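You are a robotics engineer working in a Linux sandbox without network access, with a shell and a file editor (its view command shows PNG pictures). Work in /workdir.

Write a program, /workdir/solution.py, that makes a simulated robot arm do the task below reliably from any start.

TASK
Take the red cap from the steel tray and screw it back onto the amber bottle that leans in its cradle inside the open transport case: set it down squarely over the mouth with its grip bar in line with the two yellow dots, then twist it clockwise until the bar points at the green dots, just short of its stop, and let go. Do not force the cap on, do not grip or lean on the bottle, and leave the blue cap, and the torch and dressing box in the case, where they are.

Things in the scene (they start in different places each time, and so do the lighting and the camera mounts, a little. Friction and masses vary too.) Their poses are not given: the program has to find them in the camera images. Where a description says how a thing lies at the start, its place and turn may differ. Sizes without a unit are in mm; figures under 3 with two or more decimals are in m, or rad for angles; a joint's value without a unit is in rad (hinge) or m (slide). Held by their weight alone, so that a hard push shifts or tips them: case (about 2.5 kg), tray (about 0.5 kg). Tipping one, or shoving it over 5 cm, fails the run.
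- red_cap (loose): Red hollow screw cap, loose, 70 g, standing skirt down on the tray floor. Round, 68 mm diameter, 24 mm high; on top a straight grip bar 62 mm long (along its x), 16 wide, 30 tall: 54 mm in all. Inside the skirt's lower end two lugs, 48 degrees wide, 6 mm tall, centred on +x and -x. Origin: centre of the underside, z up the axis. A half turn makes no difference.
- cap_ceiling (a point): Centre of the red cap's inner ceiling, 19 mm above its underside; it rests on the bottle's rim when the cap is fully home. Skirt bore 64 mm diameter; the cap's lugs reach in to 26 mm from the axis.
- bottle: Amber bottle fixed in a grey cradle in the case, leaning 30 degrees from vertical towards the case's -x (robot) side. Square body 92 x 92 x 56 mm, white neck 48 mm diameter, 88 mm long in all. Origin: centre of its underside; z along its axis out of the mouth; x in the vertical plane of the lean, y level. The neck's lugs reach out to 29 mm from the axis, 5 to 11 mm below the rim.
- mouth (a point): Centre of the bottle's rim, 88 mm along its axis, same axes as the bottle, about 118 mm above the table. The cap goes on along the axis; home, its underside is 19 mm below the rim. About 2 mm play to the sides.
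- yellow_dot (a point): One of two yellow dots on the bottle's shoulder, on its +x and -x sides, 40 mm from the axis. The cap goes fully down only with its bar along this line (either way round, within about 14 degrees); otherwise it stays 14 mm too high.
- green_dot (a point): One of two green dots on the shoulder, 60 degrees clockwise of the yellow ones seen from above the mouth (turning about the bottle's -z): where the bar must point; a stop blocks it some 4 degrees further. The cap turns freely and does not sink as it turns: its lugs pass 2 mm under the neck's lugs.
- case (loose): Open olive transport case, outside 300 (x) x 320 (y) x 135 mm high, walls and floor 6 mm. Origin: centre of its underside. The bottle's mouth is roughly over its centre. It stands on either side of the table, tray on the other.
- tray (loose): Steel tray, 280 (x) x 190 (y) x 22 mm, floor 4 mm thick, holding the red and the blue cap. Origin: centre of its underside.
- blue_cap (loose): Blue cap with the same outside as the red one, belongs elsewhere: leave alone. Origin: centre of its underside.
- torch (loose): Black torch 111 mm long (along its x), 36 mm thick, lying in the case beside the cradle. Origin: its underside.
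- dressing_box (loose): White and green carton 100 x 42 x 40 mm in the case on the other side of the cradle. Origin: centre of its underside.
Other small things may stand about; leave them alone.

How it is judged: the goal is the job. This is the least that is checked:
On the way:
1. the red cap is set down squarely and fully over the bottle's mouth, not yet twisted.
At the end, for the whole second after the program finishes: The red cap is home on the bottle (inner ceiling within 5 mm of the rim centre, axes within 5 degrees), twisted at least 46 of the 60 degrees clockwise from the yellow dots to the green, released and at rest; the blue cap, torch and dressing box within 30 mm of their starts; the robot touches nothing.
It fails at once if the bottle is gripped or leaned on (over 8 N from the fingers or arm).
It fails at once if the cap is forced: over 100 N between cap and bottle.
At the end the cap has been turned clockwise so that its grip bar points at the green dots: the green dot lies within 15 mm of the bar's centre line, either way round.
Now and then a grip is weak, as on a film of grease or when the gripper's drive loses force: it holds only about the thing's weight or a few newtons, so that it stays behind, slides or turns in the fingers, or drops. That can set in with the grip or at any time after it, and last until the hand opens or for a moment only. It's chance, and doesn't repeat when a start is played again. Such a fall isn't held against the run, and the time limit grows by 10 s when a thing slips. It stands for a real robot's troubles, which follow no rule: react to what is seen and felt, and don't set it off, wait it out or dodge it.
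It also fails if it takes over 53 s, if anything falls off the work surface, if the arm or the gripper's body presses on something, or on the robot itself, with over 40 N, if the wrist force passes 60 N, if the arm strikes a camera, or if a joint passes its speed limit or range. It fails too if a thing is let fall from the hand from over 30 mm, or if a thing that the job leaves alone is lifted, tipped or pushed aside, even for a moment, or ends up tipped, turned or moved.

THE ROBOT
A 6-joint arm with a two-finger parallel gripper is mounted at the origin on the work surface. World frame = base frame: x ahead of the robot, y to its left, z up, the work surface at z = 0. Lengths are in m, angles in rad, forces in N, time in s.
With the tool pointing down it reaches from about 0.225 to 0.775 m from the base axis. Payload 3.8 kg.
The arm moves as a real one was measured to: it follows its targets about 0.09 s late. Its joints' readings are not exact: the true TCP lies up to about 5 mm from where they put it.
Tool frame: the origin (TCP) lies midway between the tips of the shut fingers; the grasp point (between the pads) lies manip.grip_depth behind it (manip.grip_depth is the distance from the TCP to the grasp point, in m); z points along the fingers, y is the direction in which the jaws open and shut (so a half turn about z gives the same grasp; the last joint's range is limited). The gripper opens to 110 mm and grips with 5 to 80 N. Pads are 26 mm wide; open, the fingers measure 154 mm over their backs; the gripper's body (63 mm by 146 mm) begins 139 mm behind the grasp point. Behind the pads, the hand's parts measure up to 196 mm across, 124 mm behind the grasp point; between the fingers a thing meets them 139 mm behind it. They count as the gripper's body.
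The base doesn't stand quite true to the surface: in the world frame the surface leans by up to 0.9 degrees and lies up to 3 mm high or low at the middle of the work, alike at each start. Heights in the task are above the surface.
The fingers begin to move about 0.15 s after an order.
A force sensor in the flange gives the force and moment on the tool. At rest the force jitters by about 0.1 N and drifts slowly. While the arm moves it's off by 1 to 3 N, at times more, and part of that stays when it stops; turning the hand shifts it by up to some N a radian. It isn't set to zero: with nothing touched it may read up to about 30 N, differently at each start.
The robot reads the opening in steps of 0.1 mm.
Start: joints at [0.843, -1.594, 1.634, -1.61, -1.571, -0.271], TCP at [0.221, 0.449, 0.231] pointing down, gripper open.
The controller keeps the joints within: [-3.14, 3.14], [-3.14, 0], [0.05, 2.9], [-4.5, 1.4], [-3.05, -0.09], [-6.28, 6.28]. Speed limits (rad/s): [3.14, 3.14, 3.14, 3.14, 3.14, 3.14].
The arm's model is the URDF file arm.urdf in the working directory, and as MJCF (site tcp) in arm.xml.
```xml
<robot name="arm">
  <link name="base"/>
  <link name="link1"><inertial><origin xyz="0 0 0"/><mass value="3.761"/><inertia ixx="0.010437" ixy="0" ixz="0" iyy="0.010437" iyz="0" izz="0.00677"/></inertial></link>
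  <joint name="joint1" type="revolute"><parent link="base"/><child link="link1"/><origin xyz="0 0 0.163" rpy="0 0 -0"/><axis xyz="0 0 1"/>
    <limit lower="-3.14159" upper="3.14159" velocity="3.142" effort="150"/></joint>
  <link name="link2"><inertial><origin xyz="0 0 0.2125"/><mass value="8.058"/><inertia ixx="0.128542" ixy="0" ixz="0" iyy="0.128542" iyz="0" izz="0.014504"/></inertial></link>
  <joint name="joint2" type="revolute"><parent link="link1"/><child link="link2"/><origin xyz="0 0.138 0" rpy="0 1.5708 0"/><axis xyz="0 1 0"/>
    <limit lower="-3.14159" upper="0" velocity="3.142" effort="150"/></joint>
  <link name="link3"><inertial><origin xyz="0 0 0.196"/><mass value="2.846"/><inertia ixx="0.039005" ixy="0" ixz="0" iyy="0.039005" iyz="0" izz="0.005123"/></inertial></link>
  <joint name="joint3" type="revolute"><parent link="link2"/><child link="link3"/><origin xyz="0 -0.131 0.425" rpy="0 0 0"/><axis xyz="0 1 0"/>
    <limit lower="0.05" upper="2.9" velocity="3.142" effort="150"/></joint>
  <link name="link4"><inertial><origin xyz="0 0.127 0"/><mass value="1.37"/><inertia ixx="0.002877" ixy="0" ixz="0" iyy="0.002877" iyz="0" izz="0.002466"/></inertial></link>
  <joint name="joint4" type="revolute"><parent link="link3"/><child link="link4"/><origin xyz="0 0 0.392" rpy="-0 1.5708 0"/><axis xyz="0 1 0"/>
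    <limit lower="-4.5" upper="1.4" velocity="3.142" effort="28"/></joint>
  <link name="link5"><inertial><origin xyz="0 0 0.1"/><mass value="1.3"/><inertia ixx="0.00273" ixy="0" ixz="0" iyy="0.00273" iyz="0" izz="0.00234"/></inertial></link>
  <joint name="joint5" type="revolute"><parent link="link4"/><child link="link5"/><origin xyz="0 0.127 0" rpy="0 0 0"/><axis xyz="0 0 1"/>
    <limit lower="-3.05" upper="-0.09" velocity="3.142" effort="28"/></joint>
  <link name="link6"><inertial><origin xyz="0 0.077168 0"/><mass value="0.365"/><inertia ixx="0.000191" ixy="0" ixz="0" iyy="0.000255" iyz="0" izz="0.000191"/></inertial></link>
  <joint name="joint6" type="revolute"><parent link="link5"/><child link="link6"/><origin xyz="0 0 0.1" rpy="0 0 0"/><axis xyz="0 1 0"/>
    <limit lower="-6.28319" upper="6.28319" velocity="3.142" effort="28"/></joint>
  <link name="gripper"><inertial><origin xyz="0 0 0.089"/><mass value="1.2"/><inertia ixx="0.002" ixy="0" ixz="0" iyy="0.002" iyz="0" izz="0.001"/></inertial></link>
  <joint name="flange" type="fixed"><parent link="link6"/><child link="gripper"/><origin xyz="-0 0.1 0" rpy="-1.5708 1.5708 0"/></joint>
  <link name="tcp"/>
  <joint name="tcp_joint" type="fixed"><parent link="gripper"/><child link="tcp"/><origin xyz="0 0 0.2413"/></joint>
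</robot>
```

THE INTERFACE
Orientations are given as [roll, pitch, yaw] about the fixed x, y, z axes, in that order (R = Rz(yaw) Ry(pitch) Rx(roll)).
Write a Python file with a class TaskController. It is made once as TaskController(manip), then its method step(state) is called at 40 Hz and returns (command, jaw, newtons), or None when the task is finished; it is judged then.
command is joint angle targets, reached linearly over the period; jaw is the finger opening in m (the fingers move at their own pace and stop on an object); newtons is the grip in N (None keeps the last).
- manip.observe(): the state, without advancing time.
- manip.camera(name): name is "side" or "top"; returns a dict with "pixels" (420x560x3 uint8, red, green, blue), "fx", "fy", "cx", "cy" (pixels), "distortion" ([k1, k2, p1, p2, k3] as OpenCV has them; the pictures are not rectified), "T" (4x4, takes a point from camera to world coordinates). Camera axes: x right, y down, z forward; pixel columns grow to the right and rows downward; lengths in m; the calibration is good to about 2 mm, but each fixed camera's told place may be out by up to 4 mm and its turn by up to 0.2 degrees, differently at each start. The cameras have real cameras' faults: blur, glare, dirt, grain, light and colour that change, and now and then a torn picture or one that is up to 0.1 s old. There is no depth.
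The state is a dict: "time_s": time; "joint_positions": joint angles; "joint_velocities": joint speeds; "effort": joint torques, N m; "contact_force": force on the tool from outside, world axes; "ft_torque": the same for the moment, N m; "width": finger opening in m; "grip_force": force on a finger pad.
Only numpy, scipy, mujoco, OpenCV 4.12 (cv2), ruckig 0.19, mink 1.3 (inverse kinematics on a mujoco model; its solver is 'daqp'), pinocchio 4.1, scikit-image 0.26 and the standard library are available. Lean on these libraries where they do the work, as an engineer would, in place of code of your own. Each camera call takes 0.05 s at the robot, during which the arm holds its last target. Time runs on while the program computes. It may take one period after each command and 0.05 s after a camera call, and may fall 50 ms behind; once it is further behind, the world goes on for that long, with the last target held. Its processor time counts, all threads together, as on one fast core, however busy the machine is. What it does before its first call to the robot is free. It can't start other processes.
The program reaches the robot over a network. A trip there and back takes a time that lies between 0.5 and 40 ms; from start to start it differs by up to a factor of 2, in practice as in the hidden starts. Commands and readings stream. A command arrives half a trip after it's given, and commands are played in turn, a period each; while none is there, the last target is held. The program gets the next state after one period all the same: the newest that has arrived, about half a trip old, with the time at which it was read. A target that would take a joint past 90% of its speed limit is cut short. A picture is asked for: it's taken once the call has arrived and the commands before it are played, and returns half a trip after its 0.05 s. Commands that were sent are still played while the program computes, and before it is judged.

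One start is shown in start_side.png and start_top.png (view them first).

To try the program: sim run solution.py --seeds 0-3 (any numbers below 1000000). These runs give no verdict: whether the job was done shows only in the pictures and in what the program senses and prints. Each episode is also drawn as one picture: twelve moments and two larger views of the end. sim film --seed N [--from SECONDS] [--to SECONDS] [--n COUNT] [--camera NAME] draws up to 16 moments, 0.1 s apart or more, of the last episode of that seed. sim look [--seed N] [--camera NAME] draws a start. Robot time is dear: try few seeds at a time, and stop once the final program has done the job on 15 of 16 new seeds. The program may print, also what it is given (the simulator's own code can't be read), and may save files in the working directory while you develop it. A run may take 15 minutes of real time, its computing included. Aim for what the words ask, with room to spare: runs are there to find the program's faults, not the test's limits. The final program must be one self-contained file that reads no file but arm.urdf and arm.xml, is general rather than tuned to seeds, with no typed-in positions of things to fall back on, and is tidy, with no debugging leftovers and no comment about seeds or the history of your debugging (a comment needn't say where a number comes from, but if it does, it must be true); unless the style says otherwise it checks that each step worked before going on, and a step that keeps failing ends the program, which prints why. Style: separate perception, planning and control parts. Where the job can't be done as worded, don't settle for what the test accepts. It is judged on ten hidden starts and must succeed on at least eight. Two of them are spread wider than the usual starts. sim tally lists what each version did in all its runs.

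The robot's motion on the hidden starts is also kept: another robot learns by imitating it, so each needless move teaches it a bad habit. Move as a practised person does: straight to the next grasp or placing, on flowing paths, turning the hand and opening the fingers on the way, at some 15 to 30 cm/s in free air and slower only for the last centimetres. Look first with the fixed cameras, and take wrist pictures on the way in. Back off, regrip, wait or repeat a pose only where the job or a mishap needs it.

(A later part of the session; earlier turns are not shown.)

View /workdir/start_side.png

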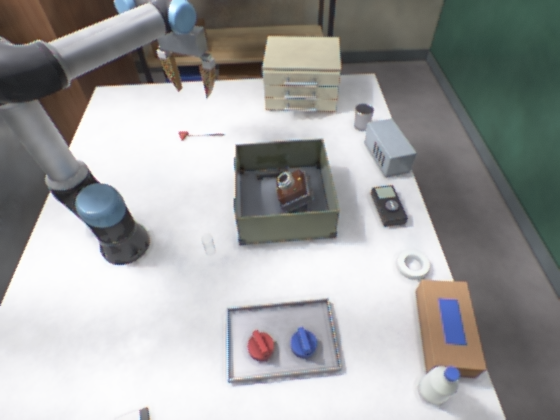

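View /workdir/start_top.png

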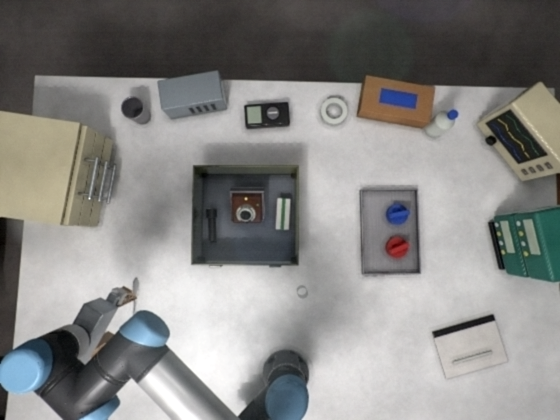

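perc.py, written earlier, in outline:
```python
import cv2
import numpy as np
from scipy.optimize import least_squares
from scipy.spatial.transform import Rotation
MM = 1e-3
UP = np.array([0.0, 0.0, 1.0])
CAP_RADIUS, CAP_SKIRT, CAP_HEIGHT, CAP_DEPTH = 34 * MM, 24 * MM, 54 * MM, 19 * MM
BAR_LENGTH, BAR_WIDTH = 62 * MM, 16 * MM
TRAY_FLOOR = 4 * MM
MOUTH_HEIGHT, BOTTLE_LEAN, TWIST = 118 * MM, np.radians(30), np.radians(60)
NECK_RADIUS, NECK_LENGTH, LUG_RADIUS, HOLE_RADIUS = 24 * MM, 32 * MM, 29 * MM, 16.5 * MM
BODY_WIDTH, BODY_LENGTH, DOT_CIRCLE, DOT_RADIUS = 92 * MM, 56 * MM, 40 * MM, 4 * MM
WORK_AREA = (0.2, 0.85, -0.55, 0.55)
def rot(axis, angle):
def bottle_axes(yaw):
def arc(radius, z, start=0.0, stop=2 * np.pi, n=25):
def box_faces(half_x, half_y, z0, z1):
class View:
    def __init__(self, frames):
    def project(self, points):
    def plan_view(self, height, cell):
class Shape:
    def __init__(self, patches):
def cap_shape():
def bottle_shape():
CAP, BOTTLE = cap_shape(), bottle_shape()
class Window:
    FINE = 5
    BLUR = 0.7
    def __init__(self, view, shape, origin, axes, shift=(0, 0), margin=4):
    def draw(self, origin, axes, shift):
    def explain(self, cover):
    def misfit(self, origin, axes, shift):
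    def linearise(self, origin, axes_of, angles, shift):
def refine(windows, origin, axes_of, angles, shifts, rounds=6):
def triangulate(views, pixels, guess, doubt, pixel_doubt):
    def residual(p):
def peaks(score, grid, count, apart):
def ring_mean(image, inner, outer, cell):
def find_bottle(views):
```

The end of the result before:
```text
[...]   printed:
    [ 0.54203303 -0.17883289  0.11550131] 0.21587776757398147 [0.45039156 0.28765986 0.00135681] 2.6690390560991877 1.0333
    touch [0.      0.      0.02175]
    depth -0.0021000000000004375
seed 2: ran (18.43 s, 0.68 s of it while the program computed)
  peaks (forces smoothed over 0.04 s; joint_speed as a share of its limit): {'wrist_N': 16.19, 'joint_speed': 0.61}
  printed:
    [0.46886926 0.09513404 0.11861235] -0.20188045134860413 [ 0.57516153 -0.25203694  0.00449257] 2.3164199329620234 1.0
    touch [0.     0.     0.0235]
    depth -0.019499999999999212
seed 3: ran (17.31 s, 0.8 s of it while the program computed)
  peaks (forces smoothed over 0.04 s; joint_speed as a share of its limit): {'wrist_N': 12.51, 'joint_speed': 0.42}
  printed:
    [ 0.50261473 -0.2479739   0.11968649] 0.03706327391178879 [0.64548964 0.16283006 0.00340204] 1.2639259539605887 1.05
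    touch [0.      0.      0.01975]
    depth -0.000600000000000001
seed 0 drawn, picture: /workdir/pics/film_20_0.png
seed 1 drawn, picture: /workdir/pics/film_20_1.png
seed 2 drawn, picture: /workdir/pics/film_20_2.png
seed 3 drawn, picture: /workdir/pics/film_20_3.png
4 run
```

View /workdir/pics/film_20_2.png

```bash
cd /workdir; ls logs; cat > v1.py <<'E'
import pickle,glob
from perc import *
np.set_printoptions(precision=2,suppress=True,linewidth=200)
rows=[]
for f in sorted(glob.glob('logs/*')):
    log,pics=pickle.load(open(f,'rb')); mouth=pics['est'][0]; row=[]
    for c in ('top','side'):
      for n in ('h50','h15','in'):
        v=View(pics[n][0][c]); u,w=v.project(mouth+[-.02,0,.03]).astype(int)
        a=v.image[w-36:w+36,u-36:u+36,::-1]; a=np.clip(a/np.percentile(a,99.5),0,1)**.7*255
        row.append(cv2.resize(a,(330,330),interpolation=cv2.INTER_CUBIC).clip(0,255).astype(np.uint8))
    rows.append(np.hstack(row))
cv2.imwrite('h.png',np.vstack(rows))
log,pics=pickle.load(open('logs/000.pkl','rb')); print(pics['est'])
for i,l in enumerate(log):
    if (l['tag'] in('go','carry','h') and i%10==0) or (l['tag'] in('touch','ins') and (i%6==0 or log[min(i+22,len(log)-1)]['tag']!=l['tag'] or i>len(log)-30)) or (l['tag']=='grip' and i%2==0):
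        print(l['tag'],'%.3f'%l['time_s'],l['cp']*1e3,(l['mp']-l['cp'])*1e3,l['contact_force']-log[0]['contact_force'],l['ft_torque']-log[0]['ft_torque'],'%.1f %.1f'%(l['width']*1e3,l['grip_force']))
E
python v1.py
```

View /workdir/h.png

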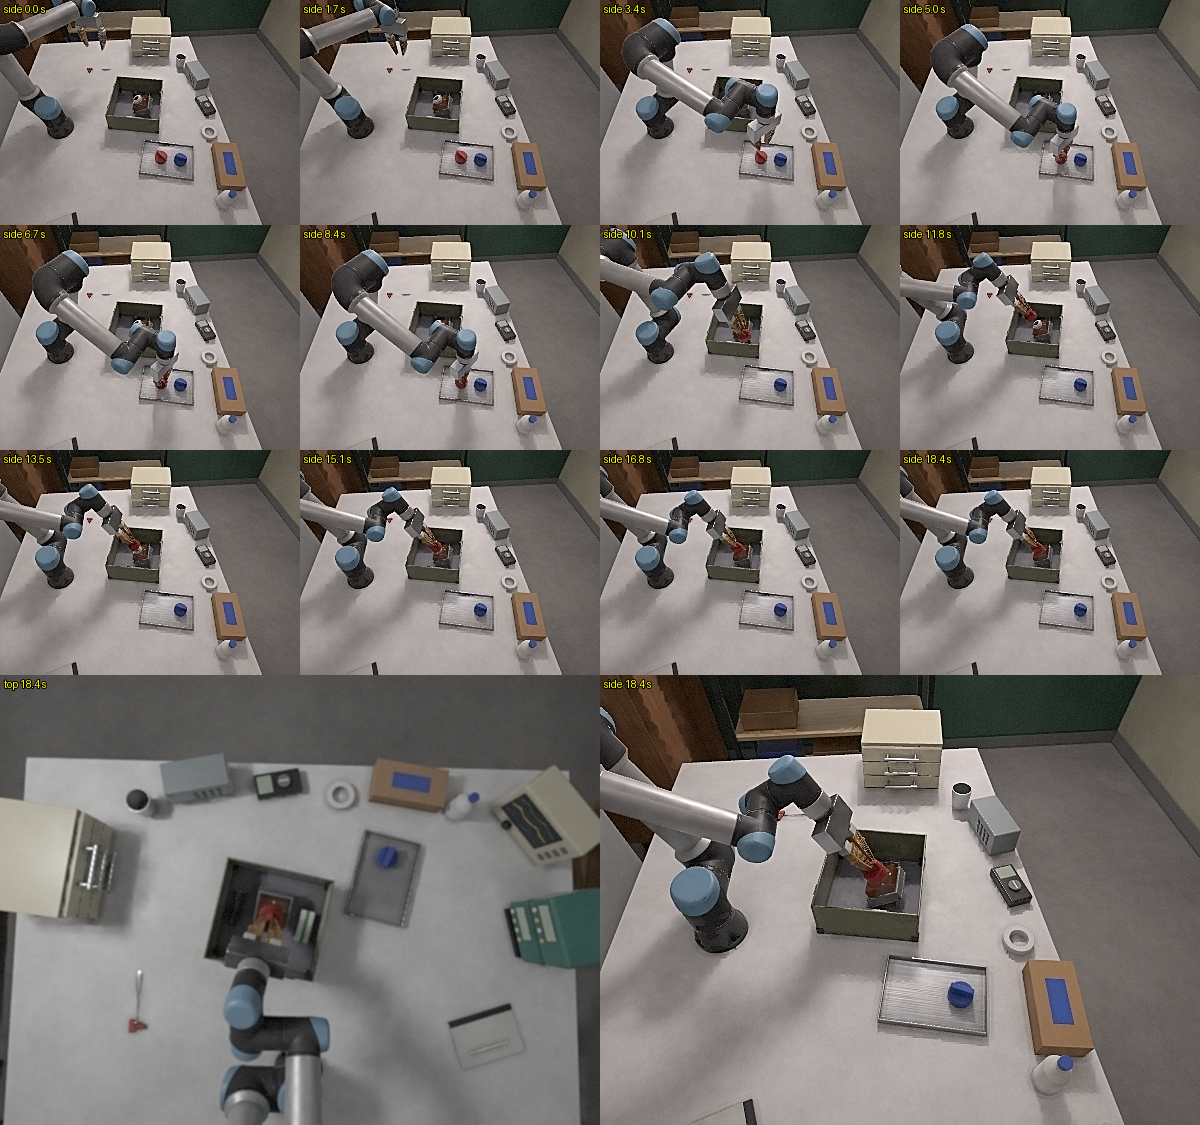

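```text
000.pkl
001.pkl
002.pkl
003.pkl
(array([ 0.5 , -0.25,  0.12]), np.float64(0.03706327391178879), array([0.65, 0.16, 0.  ]), np.float64(1.2639259539605887))
go 1.300 [224.67 445.95 231.38] [-3.19  2.14 -0.21] [-0.62  0.2  -0.34] [ 0.05  0.05 -0.01] 93.1 0.0
go 1.550 [249.49 429.25 232.97] [-13.98   9.41  -0.87] [-0.82 -0.85 -1.09] [ 0.09  0.12 -0.  ] 44.5 0.0
go 1.800 [303.09 393.19 235.83] [-26.7   18.14  -1.28] [-0.75 -0.55 -1.02] [ 0.08  0.12 -0.  ] 44.0 0.0
go 2.050 [379.59 341.72 238.04] [-35.48  24.3   -0.65] [-2.32  0.09 -1.01] [ 0.06  0.07 -0.  ] 44.0 0.0
go 2.300 [463.58 285.21 236.16] [-36.86  25.31   1.61] [ 1.26 -0.72 -0.71] [ 0.01 -0.01 -0.  ] 44.0 0.0
go 2.550 [538.15 235.05 226.52] [-31.11  21.33   5.38] [-1.2  -1.03  0.21] [-0.04 -0.06 -0.  ] 44.0 0.0
go 2.800 [592.37 198.57 206.81] [-21.45  14.59   9.88] [ 0.18 -1.7  -0.8 ] [-0.06 -0.09 -0.01] 44.0 0.0
go 3.050 [624.33 177.07 177.39] [-11.87   8.02  13.91] [-0.43 -1.17 -0.1 ] [-0.05 -0.07 -0.01] 44.0 0.0
go 3.300 [639.14 167.11 141.67] [-5.08  3.41 16.15] [ 0.38 -0.95 -0.65] [-0.03 -0.05  0.  ] 44.0 0.0
go 3.550 [644.2  163.7  105.34] [-1.53  1.04 15.82] [-1.29  1.12 -0.13] [ 0.01 -0.02 -0.01] 44.0 0.0
go 3.800 [645.35 162.93  74.65] [-0.31  0.18 12.62] [ 0.23  0.63 -0.99] [ 0.01 -0.   -0.  ] 44.0 0.0
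go 4.050 [645.48 162.83  54.17] [-0.09  0.01  7.76] [-0.88 -0.71 -0.42] [ 0.01  0.   -0.  ] 44.0 0.0
go 4.300 [645.49 162.83  44.93] [-0.07 -0.01  2.94] [-0.09 -0.21 -0.43] [0.02 0.01 0.  ] 44.0 0.0
go 4.550 [645.49 162.83  43.4 ] [-0.04 -0.01  0.17] [-0.87 -0.5  -0.02] [0.01 0.01 0.  ] 44.0 0.0
go 4.800 [645.49 162.83  43.4 ] [ 0.01 -0.01  0.  ] [-1.   -0.54 -0.04] [ 0.01  0.02 -0.01] 44.0 0.0
touch 4.950 [645.49 162.83  42.15] [ 0.04 -0.01  1.01] [-1.43 -0.36  0.11] [ 0.    0.01 -0.01] 44.0 0.0
touch 5.100 [645.49 162.83  40.65] [0.   0.   1.11] [-0.11 -0.71 -0.29] [ 0.01 -0.    0.  ] 44.0 0.0
touch 5.250 [645.49 162.83  39.15] [ 0.01 -0.    1.11] [-0.23 -0.08 -0.79] [ 0.02 -0.   -0.  ] 44.0 0.0
touch 5.400 [645.49 162.83  37.65] [0.01 0.   1.11] [-0.12 -0.16 -0.45] [ 0.01 -0.   -0.  ] 44.0 0.0
touch 5.550 [645.49 162.83  36.15] [-0.  -0.   1.1] [ 0.45 -0.42 -0.91] [ 0.02 -0.01  0.  ] 44.0 0.0
touch 5.700 [645.49 162.83  34.65] [ 0.   -0.    1.11] [ 0.19  0.1  -0.4 ] [ 0.02 -0.01  0.  ] 44.0 0.0
touch 5.850 [645.49 162.83  33.15] [-0.    0.01  1.1 ] [ 0.44 -0.24 -0.57] [ 0.01 -0.    0.01] 44.0 0.0
touch 6.000 [645.49 162.83  31.65] [-0.01  0.01  1.1 ] [-0.32 -0.1  -0.83] [ 0.02 -0.01 -0.  ] 44.0 0.0
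touch 6.150 [645.49 162.83  30.15] [-0.  -0.   1.1] [-0.11  0.43 -0.5 ] [ 0.02 -0.01 -0.  ] 44.0 0.0
touch 6.300 [645.49 162.83  28.65] [-0.01 -0.    1.1 ] [ 0.15 -0.28  0.23] [ 0.01 -0.    0.  ] 44.0 0.0
touch 6.450 [645.49 162.83  27.15] [-0.   -0.01  1.1 ] [-0.18 -0.15  0.15] [ 0.02  0.   -0.  ] 44.0 0.0
touch 6.600 [645.49 162.83  25.65] [-0.01  0.01  1.1 ] [-0.08  0.36  0.74] [ 0.02 -0.    0.  ] 44.0 0.0
touch 6.700 [645.49 162.83  24.65] [ 0.   -0.    1.11] [-0.29  0.37  0.52] [0.01 0.   0.  ] 44.0 0.0
touch 6.725 [645.49 162.83  24.4 ] [ 0.01 -0.    1.11] [0.1  0.45 0.15] [ 0.01 -0.   -0.01] 44.0 0.0
touch 6.750 [645.49 162.83  24.15] [ 0.01 -0.    1.12] [0.1  0.54 0.39] [ 0.02  0.01 -0.  ] 44.0 0.0
touch 6.775 [645.49 162.83  23.9 ] [-0.   -0.    1.09] [-0.12  0.28  0.6 ] [ 0.01  0.01 -0.01] 44.0 0.1
touch 6.800 [645.49 162.83  23.65] [-0.01 -0.    1.1 ] [-0.51 -0.24  1.25] [ 0.    0.08 -0.01] 44.0 0.7
touch 6.825 [645.49 162.83  23.4 ] [ 0.05 -0.01  1.18] [-1.12 -0.12  2.58] [ 0.    0.23 -0.01] 44.0 1.5
touch 6.850 [645.49 162.83  23.15] [0.09 0.01 1.25] [-1.93 -0.11  4.42] [-0.01  0.47 -0.01] 44.0 2.4
touch 6.875 [645.49 162.83  23.15] [0.15 0.01 1.12] [-2.19 -0.16  6.32] [-0.03  0.58  0.  ] 44.0 3.2
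touch 6.900 [645.49 162.83  23.15] [0.21 0.01 1.01] [-2.29 -0.22  7.62] [-0.03  0.7   0.  ] 44.0 4.0
touch 6.925 [645.49 162.83  23.15] [0.28 0.01 0.92] [-2.62 -0.1   8.97] [-0.04  0.79 -0.  ] 44.0 4.6
touch 6.950 [645.49 162.83  23.15] [0.33 0.03 0.87] [-3.   -0.02  9.42] [-0.05  0.83  0.  ] 44.0 4.9
touch 6.975 [645.49 162.83  23.15] [0.38 0.03 0.87] [-2.92 -0.09  9.57] [-0.04  0.84  0.  ] 44.0 5.0
touch 7.000 [645.49 162.83  23.15] [0.41 0.05 0.89] [-2.69 -0.41  9.83] [-0.04  0.83 -0.  ] 44.0 4.9
touch 7.025 [645.49 162.83  23.15] [0.42 0.04 0.87] [-3.16 -0.33  9.47] [-0.04  0.84  0.  ] 44.0 4.9
touch 7.050 [645.49 162.83  23.15] [0.45 0.04 0.89] [-2.83 -0.2   9.8 ] [-0.04  0.83  0.01] 44.0 4.9
touch 7.075 [645.49 162.83  23.15] [0.44 0.03 0.9 ] [-2.96 -0.46  9.55] [-0.04  0.82  0.  ] 44.0 4.8
touch 7.100 [645.49 162.83  23.15] [0.45 0.04 0.9 ] [-3.02 -0.24  9.7 ] [-0.05  0.83  0.01] 44.0 4.8
touch 7.125 [645.49 162.83  23.15] [0.46 0.02 0.9 ] [-3.02 -0.3   9.36] [-0.05  0.82  0.01] 44.0 4.8
touch 7.150 [645.49 162.83  23.15] [0.44 0.03 0.89] [-2.73 -0.37  9.48] [-0.05  0.83  0.  ] 44.0 4.8
touch 7.175 [645.49 162.83  23.15] [0.45 0.04 0.89] [-3.08 -0.48  9.46] [-0.05  0.82  0.01] 44.0 4.8
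touch 7.200 [645.49 162.83  23.15] [0.46 0.04 0.91] [-2.92 -0.29  9.58] [-0.04  0.83  0.01] 44.0 4.8
touch 7.225 [645.49 162.83  23.15] [0.44 0.03 0.88] [-2.76 -0.19  9.64] [-0.05  0.83  0.01] 44.0 4.8
grip 7.250 [645.49 162.83  23.19] [0.44 0.03 0.84] [-2.63 -0.46  9.4 ] [-0.04  0.82  0.01] 44.0 4.8
grip 7.300 [645.49 162.83  23.93] [0.44 0.03 0.11] [-2.78 -0.28  9.35] [-0.04  0.81  0.  ] 44.0 4.8
grip 7.350 [645.49 162.83  25.64] [ 0.38  0.04 -1.49] [-2.45 -0.38  7.45] [-0.03  0.61  0.01] 44.0 4.0
grip 7.400 [645.49 162.83  27.61] [ 0.26  0.04 -2.94] [-0.72 -0.2   1.4 ] [ 0.01  0.04 -0.  ] 44.0 1.2
grip 7.450 [645.49 162.83  28.88] [ 0.03 -0.   -3.21] [-1.06 -0.02 -1.  ] [ 0.02  0.03 -0.  ] 44.0 0.0
grip 7.500 [645.49 162.83  29.15] [-0.02 -0.01 -2.  ] [ 0.2  -0.55 -0.83] [ 0.02  0.01 -0.  ] 44.0 0.0
grip 7.550 [645.49 162.83  29.15] [ 0.08 -0.01 -0.72] [ 0.1  -0.43 -0.99] [ 0.02 -0.01 -0.  ] 44.0 0.0
grip 7.600 [645.49 162.83  29.15] [ 0.11 -0.   -0.15] [-0.02 -0.74 -0.41] [ 0.01 -0.01  0.  ] 44.0 0.0
grip 7.650 [645.49 162.83  29.15] [ 0.06 -0.    0.01] [ 0.13 -0.72 -0.71] [ 0.01 -0.    0.01] 44.0 0.0
grip 7.700 [645.49 162.83  29.15] [ 0.05 -0.    0.04] [-0.01 -0.61 -0.74] [0.01 0.   0.  ] 41.0 0.0
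grip 7.750 [645.49 162.83  29.15] [0.01 0.   0.01] [ 0.17 -0.47 -0.88] [ 0.02 -0.   -0.  ] 27.0 0.0
grip 7.800 [645.49 162.83  29.15] [ 0.01 -0.    0.03] [-1.13 -1.95 -0.16] [-0.17  0.31 -0.  ] 13.9 40.0
grip 7.850 [645.49 162.83  29.15] [0.02 0.02 0.05] [ 0.15 -0.44 -0.4 ] [0.03 0.06 0.01] 13.9 40.0
grip 7.900 [645.49 162.83  29.15] [0.02 0.02 0.05] [-0.16 -0.36 -0.33] [ 0.02  0.07 -0.  ] 13.9 40.0
grip 7.950 [645.49 162.83  29.15] [0.02 0.01 0.05] [-0.21 -0.47 -0.43] [0.03 0.07 0.  ] 13.9 40.0
grip 8.000 [645.49 162.83  29.15] [0.02 0.01 0.04] [ 0.06 -0.37 -0.27] [0.03 0.06 0.  ] 13.9 40.0
grip 8.050 [645.49 162.83  29.15] [ 0.02 -0.    0.04] [ 0.04 -0.53 -0.36] [ 0.03  0.06 -0.  ] 13.9 40.0
grip 8.100 [645.49 162.83  29.15] [0.01 0.02 0.05] [ 0.15 -0.47 -0.57] [0.02 0.06 0.  ] 13.9 40.0
grip 8.150 [645.49 162.83  29.15] [0.01 0.   0.04] [ 0.11 -0.54 -0.44] [0.02 0.06 0.  ] 13.9 40.0
grip 8.200 [645.49 162.83  29.15] [ 0.03 -0.01  0.06] [ 0.18 -0.36 -0.41] [ 0.03  0.07 -0.  ] 13.9 40.0
grip 8.250 [645.49 162.83  29.15] [0.03 0.01 0.05] [ 0.17 -0.38 -0.54] [0.03 0.06 0.  ] 13.9 40.0
grip 8.300 [645.49 162.83  29.15] [0.01 0.01 0.04] [-0.01 -0.43 -0.3 ] [0.03 0.07 0.  ] 13.9 40.0
grip 8.350 [645.49 162.83  29.15] [0.02 0.   0.06] [ 0.18 -0.5  -0.54] [0.02 0.07 0.01] 13.9 40.0
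grip 8.400 [645.49 162.83  29.15] [0.02 0.01 0.06] [ 0.06 -0.47 -0.34] [0.03 0.07 0.01] 13.9 40.0
grip 8.450 [645.49 162.83  29.15] [0.02 0.01 0.04] [-0.03 -0.43 -0.49] [ 0.03  0.06 -0.  ] 13.9 40.0
grip 8.500 [645.49 162.83  29.15] [0.02 0.02 0.04] [-0.15 -0.59 -0.49] [0.03 0.07 0.  ] 13.9 40.0
carry 8.550 [645.49 162.83  29.18] [0.02 0.   0.02] [-0.04 -0.77 -0.49] [0.02 0.07 0.  ] 13.9 40.0
carry 8.800 [645.49 162.83  34.76] [-0.16 -0.03 -4.09] [-0.41  0.02 -2.12] [ 0.02 -0.    0.  ] 13.9 40.0
carry 9.050 [645.48 162.81  58.73] [ -0.2    0.   -13.23] [-0.28  0.69 -3.45] [ 0.02 -0.   -0.01] 13.9 40.0
carry 9.300 [645.23 162.37 103.31] [  0.07   0.31 -21.83] [-0.65 -0.44 -1.35] [ 0.03 -0.   -0.  ] 13.9 40.0
carry 9.550 [643.44 159.24 158.43] [  1.17   1.99 -24.86] [-0.05 -0.98 -1.33] [0.   0.02 0.  ] 13.9 40.0
carry 9.800 [636.24 146.64 208.77] [  4.23   7.21 -21.11] [-0.25  0.59 -0.63] [-0.03  0.11 -0.  ] 13.9 40.0
carry 10.050 [616.57 112.23 243.79] [ 10.65  18.37 -13.64] [ 0.87  1.26 -2.28] [-0.06  0.28  0.01] 13.9 40.0
carry 10.300 [576.3   41.78 263.76] [20.51 35.45 -7.51] [-0.33 -0.6   0.02] [-0.07  0.54  0.01] 13.9 40.0
carry 10.550 [519.95 -59.75 271.94] [25.39 45.75 -1.84] [-0.2   0.22 -0.47] [-0.21  0.91 -0.01] 13.9 40.0
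carry 10.800 [ 473.31 -154.19  264.12] [18.61 38.82  5.31] [-1.48 -0.99 -0.94] [-0.28  1.26 -0.07] 13.9 40.0
carry 11.050 [ 451.55 -215.41  242.53] [ 6.99 22.88 10.55] [-1.31 -1.51 -0.25] [-0.23  1.46 -0.11] 13.9 40.0
carry 11.300 [ 451.16 -242.19  216.58] [-1.45  8.76 11.19] [-0.57 -2.46 -2.33] [-0.15  1.5  -0.1 ] 13.9 40.0
carry 11.550 [ 458.53 -248.89  196.82] [-3.46  1.75  7.47] [-0.13 -1.71 -0.78] [-0.08  1.47 -0.07] 13.9 40.0
carry 11.800 [ 463.08 -249.43  188.21] [-1.58  0.14  2.47] [-0.46 -1.35 -1.66] [-0.05  1.44 -0.05] 13.9 40.0
carry 12.050 [ 463.64 -249.42  187.24] [-0.11  0.08 -0.04] [-0.04 -1.28 -1.38] [-0.03  1.43 -0.04] 13.9 40.0
h 12.300 [ 463.65 -249.42  187.21] [-0.08  0.03 -0.09] [-0.   -1.16 -1.25] [-0.04  1.43 -0.05] 13.9 40.0
h 12.867 [ 471.67 -249.12  173.31] [-5.17 -0.3   9.02] [-0.89 -0.96 -0.38] [-0.02  1.45 -0.04] 13.9 40.0
h 13.117 [ 481.03 -248.77  157.1 ] [-2.71  0.    4.25] [-0.17 -1.89 -1.48] [-0.04  1.44 -0.04] 13.9 40.0
h 13.367 [ 481.13 -248.77  156.93] [-0.08  0.09 -0.14] [-0.25 -1.29 -1.3 ] [-0.04  1.44 -0.04] 13.9 40.0
ins 13.842 [ 481.43 -248.76  156.41] [-0.36  0.02  0.41] [-0.18 -1.3  -1.35] [-0.03  1.44 -0.04] 13.9 40.0
ins 13.992 [ 482.33 -248.73  154.85] [-0.71 -0.02  1.05] [-0.32 -1.26 -0.79] [-0.03  1.44 -0.04] 13.9 40.0
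ins 14.142 [ 483.23 -248.69  153.29] [-0.73 -0.    1.05] [-0.81 -1.   -1.03] [-0.03  1.45 -0.04] 13.9 40.0
ins 14.292 [ 484.13 -248.66  151.73] [-0.73  0.01  1.03] [ 0.12 -0.98 -1.42] [-0.03  1.44 -0.04] 13.9 40.0
ins 14.442 [ 485.03 -248.63  150.17] [-0.73  0.01  1.04] [ 0.02 -1.5  -1.31] [-0.04  1.44 -0.04] 13.9 40.0
ins 14.592 [ 485.93 -248.59  148.61] [-0.73  0.01  1.04] [-0.87 -1.13 -0.98] [-0.04  1.45 -0.04] 13.9 40.0
ins 14.742 [ 486.83 -248.56  147.05] [-0.73  0.01  1.04] [-1.3  -0.57 -1.08] [-0.03  1.45 -0.05] 13.9 40.0
ins 14.892 [ 487.72 -248.53  145.49] [-0.73  0.01  1.04] [-0.8  -1.13 -0.94] [-0.04  1.44 -0.04] 13.9 40.0
ins 14.917 [ 487.87 -248.52  145.23] [-0.73  0.02  1.04] [-0.86 -1.77 -1.37] [-0.04  1.45 -0.04] 13.9 40.0
ins 14.942 [ 488.02 -248.51  144.97] [-0.73  0.01  1.04] [-0.7  -1.22 -1.18] [-0.03  1.44 -0.04] 13.9 40.0
ins 14.967 [ 488.17 -248.51  144.71] [-0.73  0.01  1.04] [-0.98 -0.94 -1.19] [-0.03  1.45 -0.04] 13.9 40.0
ins 14.992 [ 488.32 -248.5   144.45] [-0.72  0.01  1.05] [-0.71 -1.34 -1.24] [-0.04  1.45 -0.03] 13.9 40.0
ins 15.017 [ 488.47 -248.5   144.2 ] [-0.73  0.01  1.05] [-1.07 -1.79 -1.34] [-0.04  1.45 -0.04] 13.9 40.0
ins 15.042 [ 488.62 -248.49  143.94] [-0.72  0.01  1.04] [-1.11 -1.94 -1.18] [-0.04  1.45 -0.04] 13.9 40.0
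ins 15.067 [ 488.77 -248.49  143.68] [-0.73  0.01  1.04] [-1.84 -1.75  0.14] [ 0.03  1.43 -0.01] 13.9 40.0
ins 15.092 [ 488.92 -248.48  143.42] [-0.68 -0.04  1.14] [-3.41 -0.84  3.98] [0.37 1.41 0.17] 13.9 40.0
ins 15.117 [ 488.92 -248.48  143.42] [-0.45 -0.06  1.04] [-3.51 -0.24  6.33] [0.56 1.3  0.26] 13.9 40.0
ins 15.142 [ 488.92 -248.48  143.42] [-0.22 -0.08  0.95] [-4.36  0.41  8.33] [0.68 1.21 0.32] 13.9 40.0
ins 15.167 [ 488.92 -248.48  143.42] [-0.01 -0.11  0.89] [-4.64  0.81  9.88] [0.77 1.16 0.37] 13.9 40.0
ins 15.192 [ 488.92 -248.48  143.42] [ 0.12 -0.14  0.83] [-4.79  0.77 10.29] [0.84 1.18 0.4 ] 13.9 40.0
ins 15.217 [ 488.92 -248.48  143.42] [ 0.22 -0.15  0.81] [-5.47  0.71 10.8 ] [0.89 1.19 0.43] 13.9 40.0
ins 15.242 [ 488.92 -248.48  143.42] [ 0.27 -0.16  0.8 ] [-5.92  1.05 11.29] [0.95 1.23 0.46] 13.9 40.0
ins 15.267 [ 488.92 -248.48  143.42] [ 0.3  -0.17  0.8 ] [-5.7   1.   11.18] [0.96 1.22 0.46] 13.9 40.0
ins 15.292 [ 488.92 -248.48  143.42] [ 0.3  -0.17  0.79] [-5.64  1.09 11.37] [0.98 1.25 0.47] 13.9 40.0
ins 15.317 [ 488.92 -248.48  143.42] [ 0.31 -0.17  0.79] [-5.8   1.24 10.96] [0.98 1.26 0.47] 13.9 40.0
ins 15.342 [ 488.92 -248.48  143.42] [ 0.31 -0.17  0.8 ] [-5.79  1.11 11.34] [0.98 1.26 0.47] 13.9 40.0
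ins 15.367 [ 488.92 -248.48  143.42] [ 0.31 -0.17  0.79] [-5.76  1.04 11.26] [0.98 1.28 0.48] 13.9 40.0
ins 15.392 [ 488.92 -248.48  143.42] [ 0.31 -0.17  0.79] [-5.75  1.22 11.14] [0.99 1.27 0.48] 13.9 40.0
ins 15.417 [ 488.92 -248.48  143.42] [ 0.31 -0.17  0.8 ] [-5.7   1.25 11.12] [0.99 1.28 0.48] 13.9 40.0
ins 15.442 [ 488.92 -248.48  143.42] [ 0.31 -0.16  0.79] [-5.93  0.93 10.81] [0.99 1.27 0.47] 13.9 40.0
ins 15.467 [ 488.92 -248.48  143.42] [ 0.31 -0.19  0.8 ] [-5.73  1.4  11.02] [0.98 1.28 0.48] 13.9 40.0
ins 15.492 [ 488.92 -248.48  143.42] [ 0.31 -0.18  0.8 ] [-5.99  1.04 10.73] [0.99 1.27 0.47] 13.9 40.0
ins 15.517 [ 488.92 -248.48  143.42] [ 0.31 -0.17  0.8 ] [-5.72  1.17 11.07] [0.99 1.28 0.48] 13.9 40.0
ins 15.542 [ 488.92 -248.48  143.42] [ 0.3  -0.18  0.79] [-5.61  1.04 11.  ] [0.99 1.28 0.47] 13.9 40.0
ins 15.567 [ 488.92 -248.48  143.42] [ 0.31 -0.17  0.8 ] [-5.78  1.17 11.12] [0.98 1.28 0.47] 13.9 40.0
ins 15.592 [ 488.92 -248.48  143.42] [ 0.31 -0.16  0.81] [-5.84  0.87 11.  ] [0.99 1.28 0.48] 13.9 40.0
```

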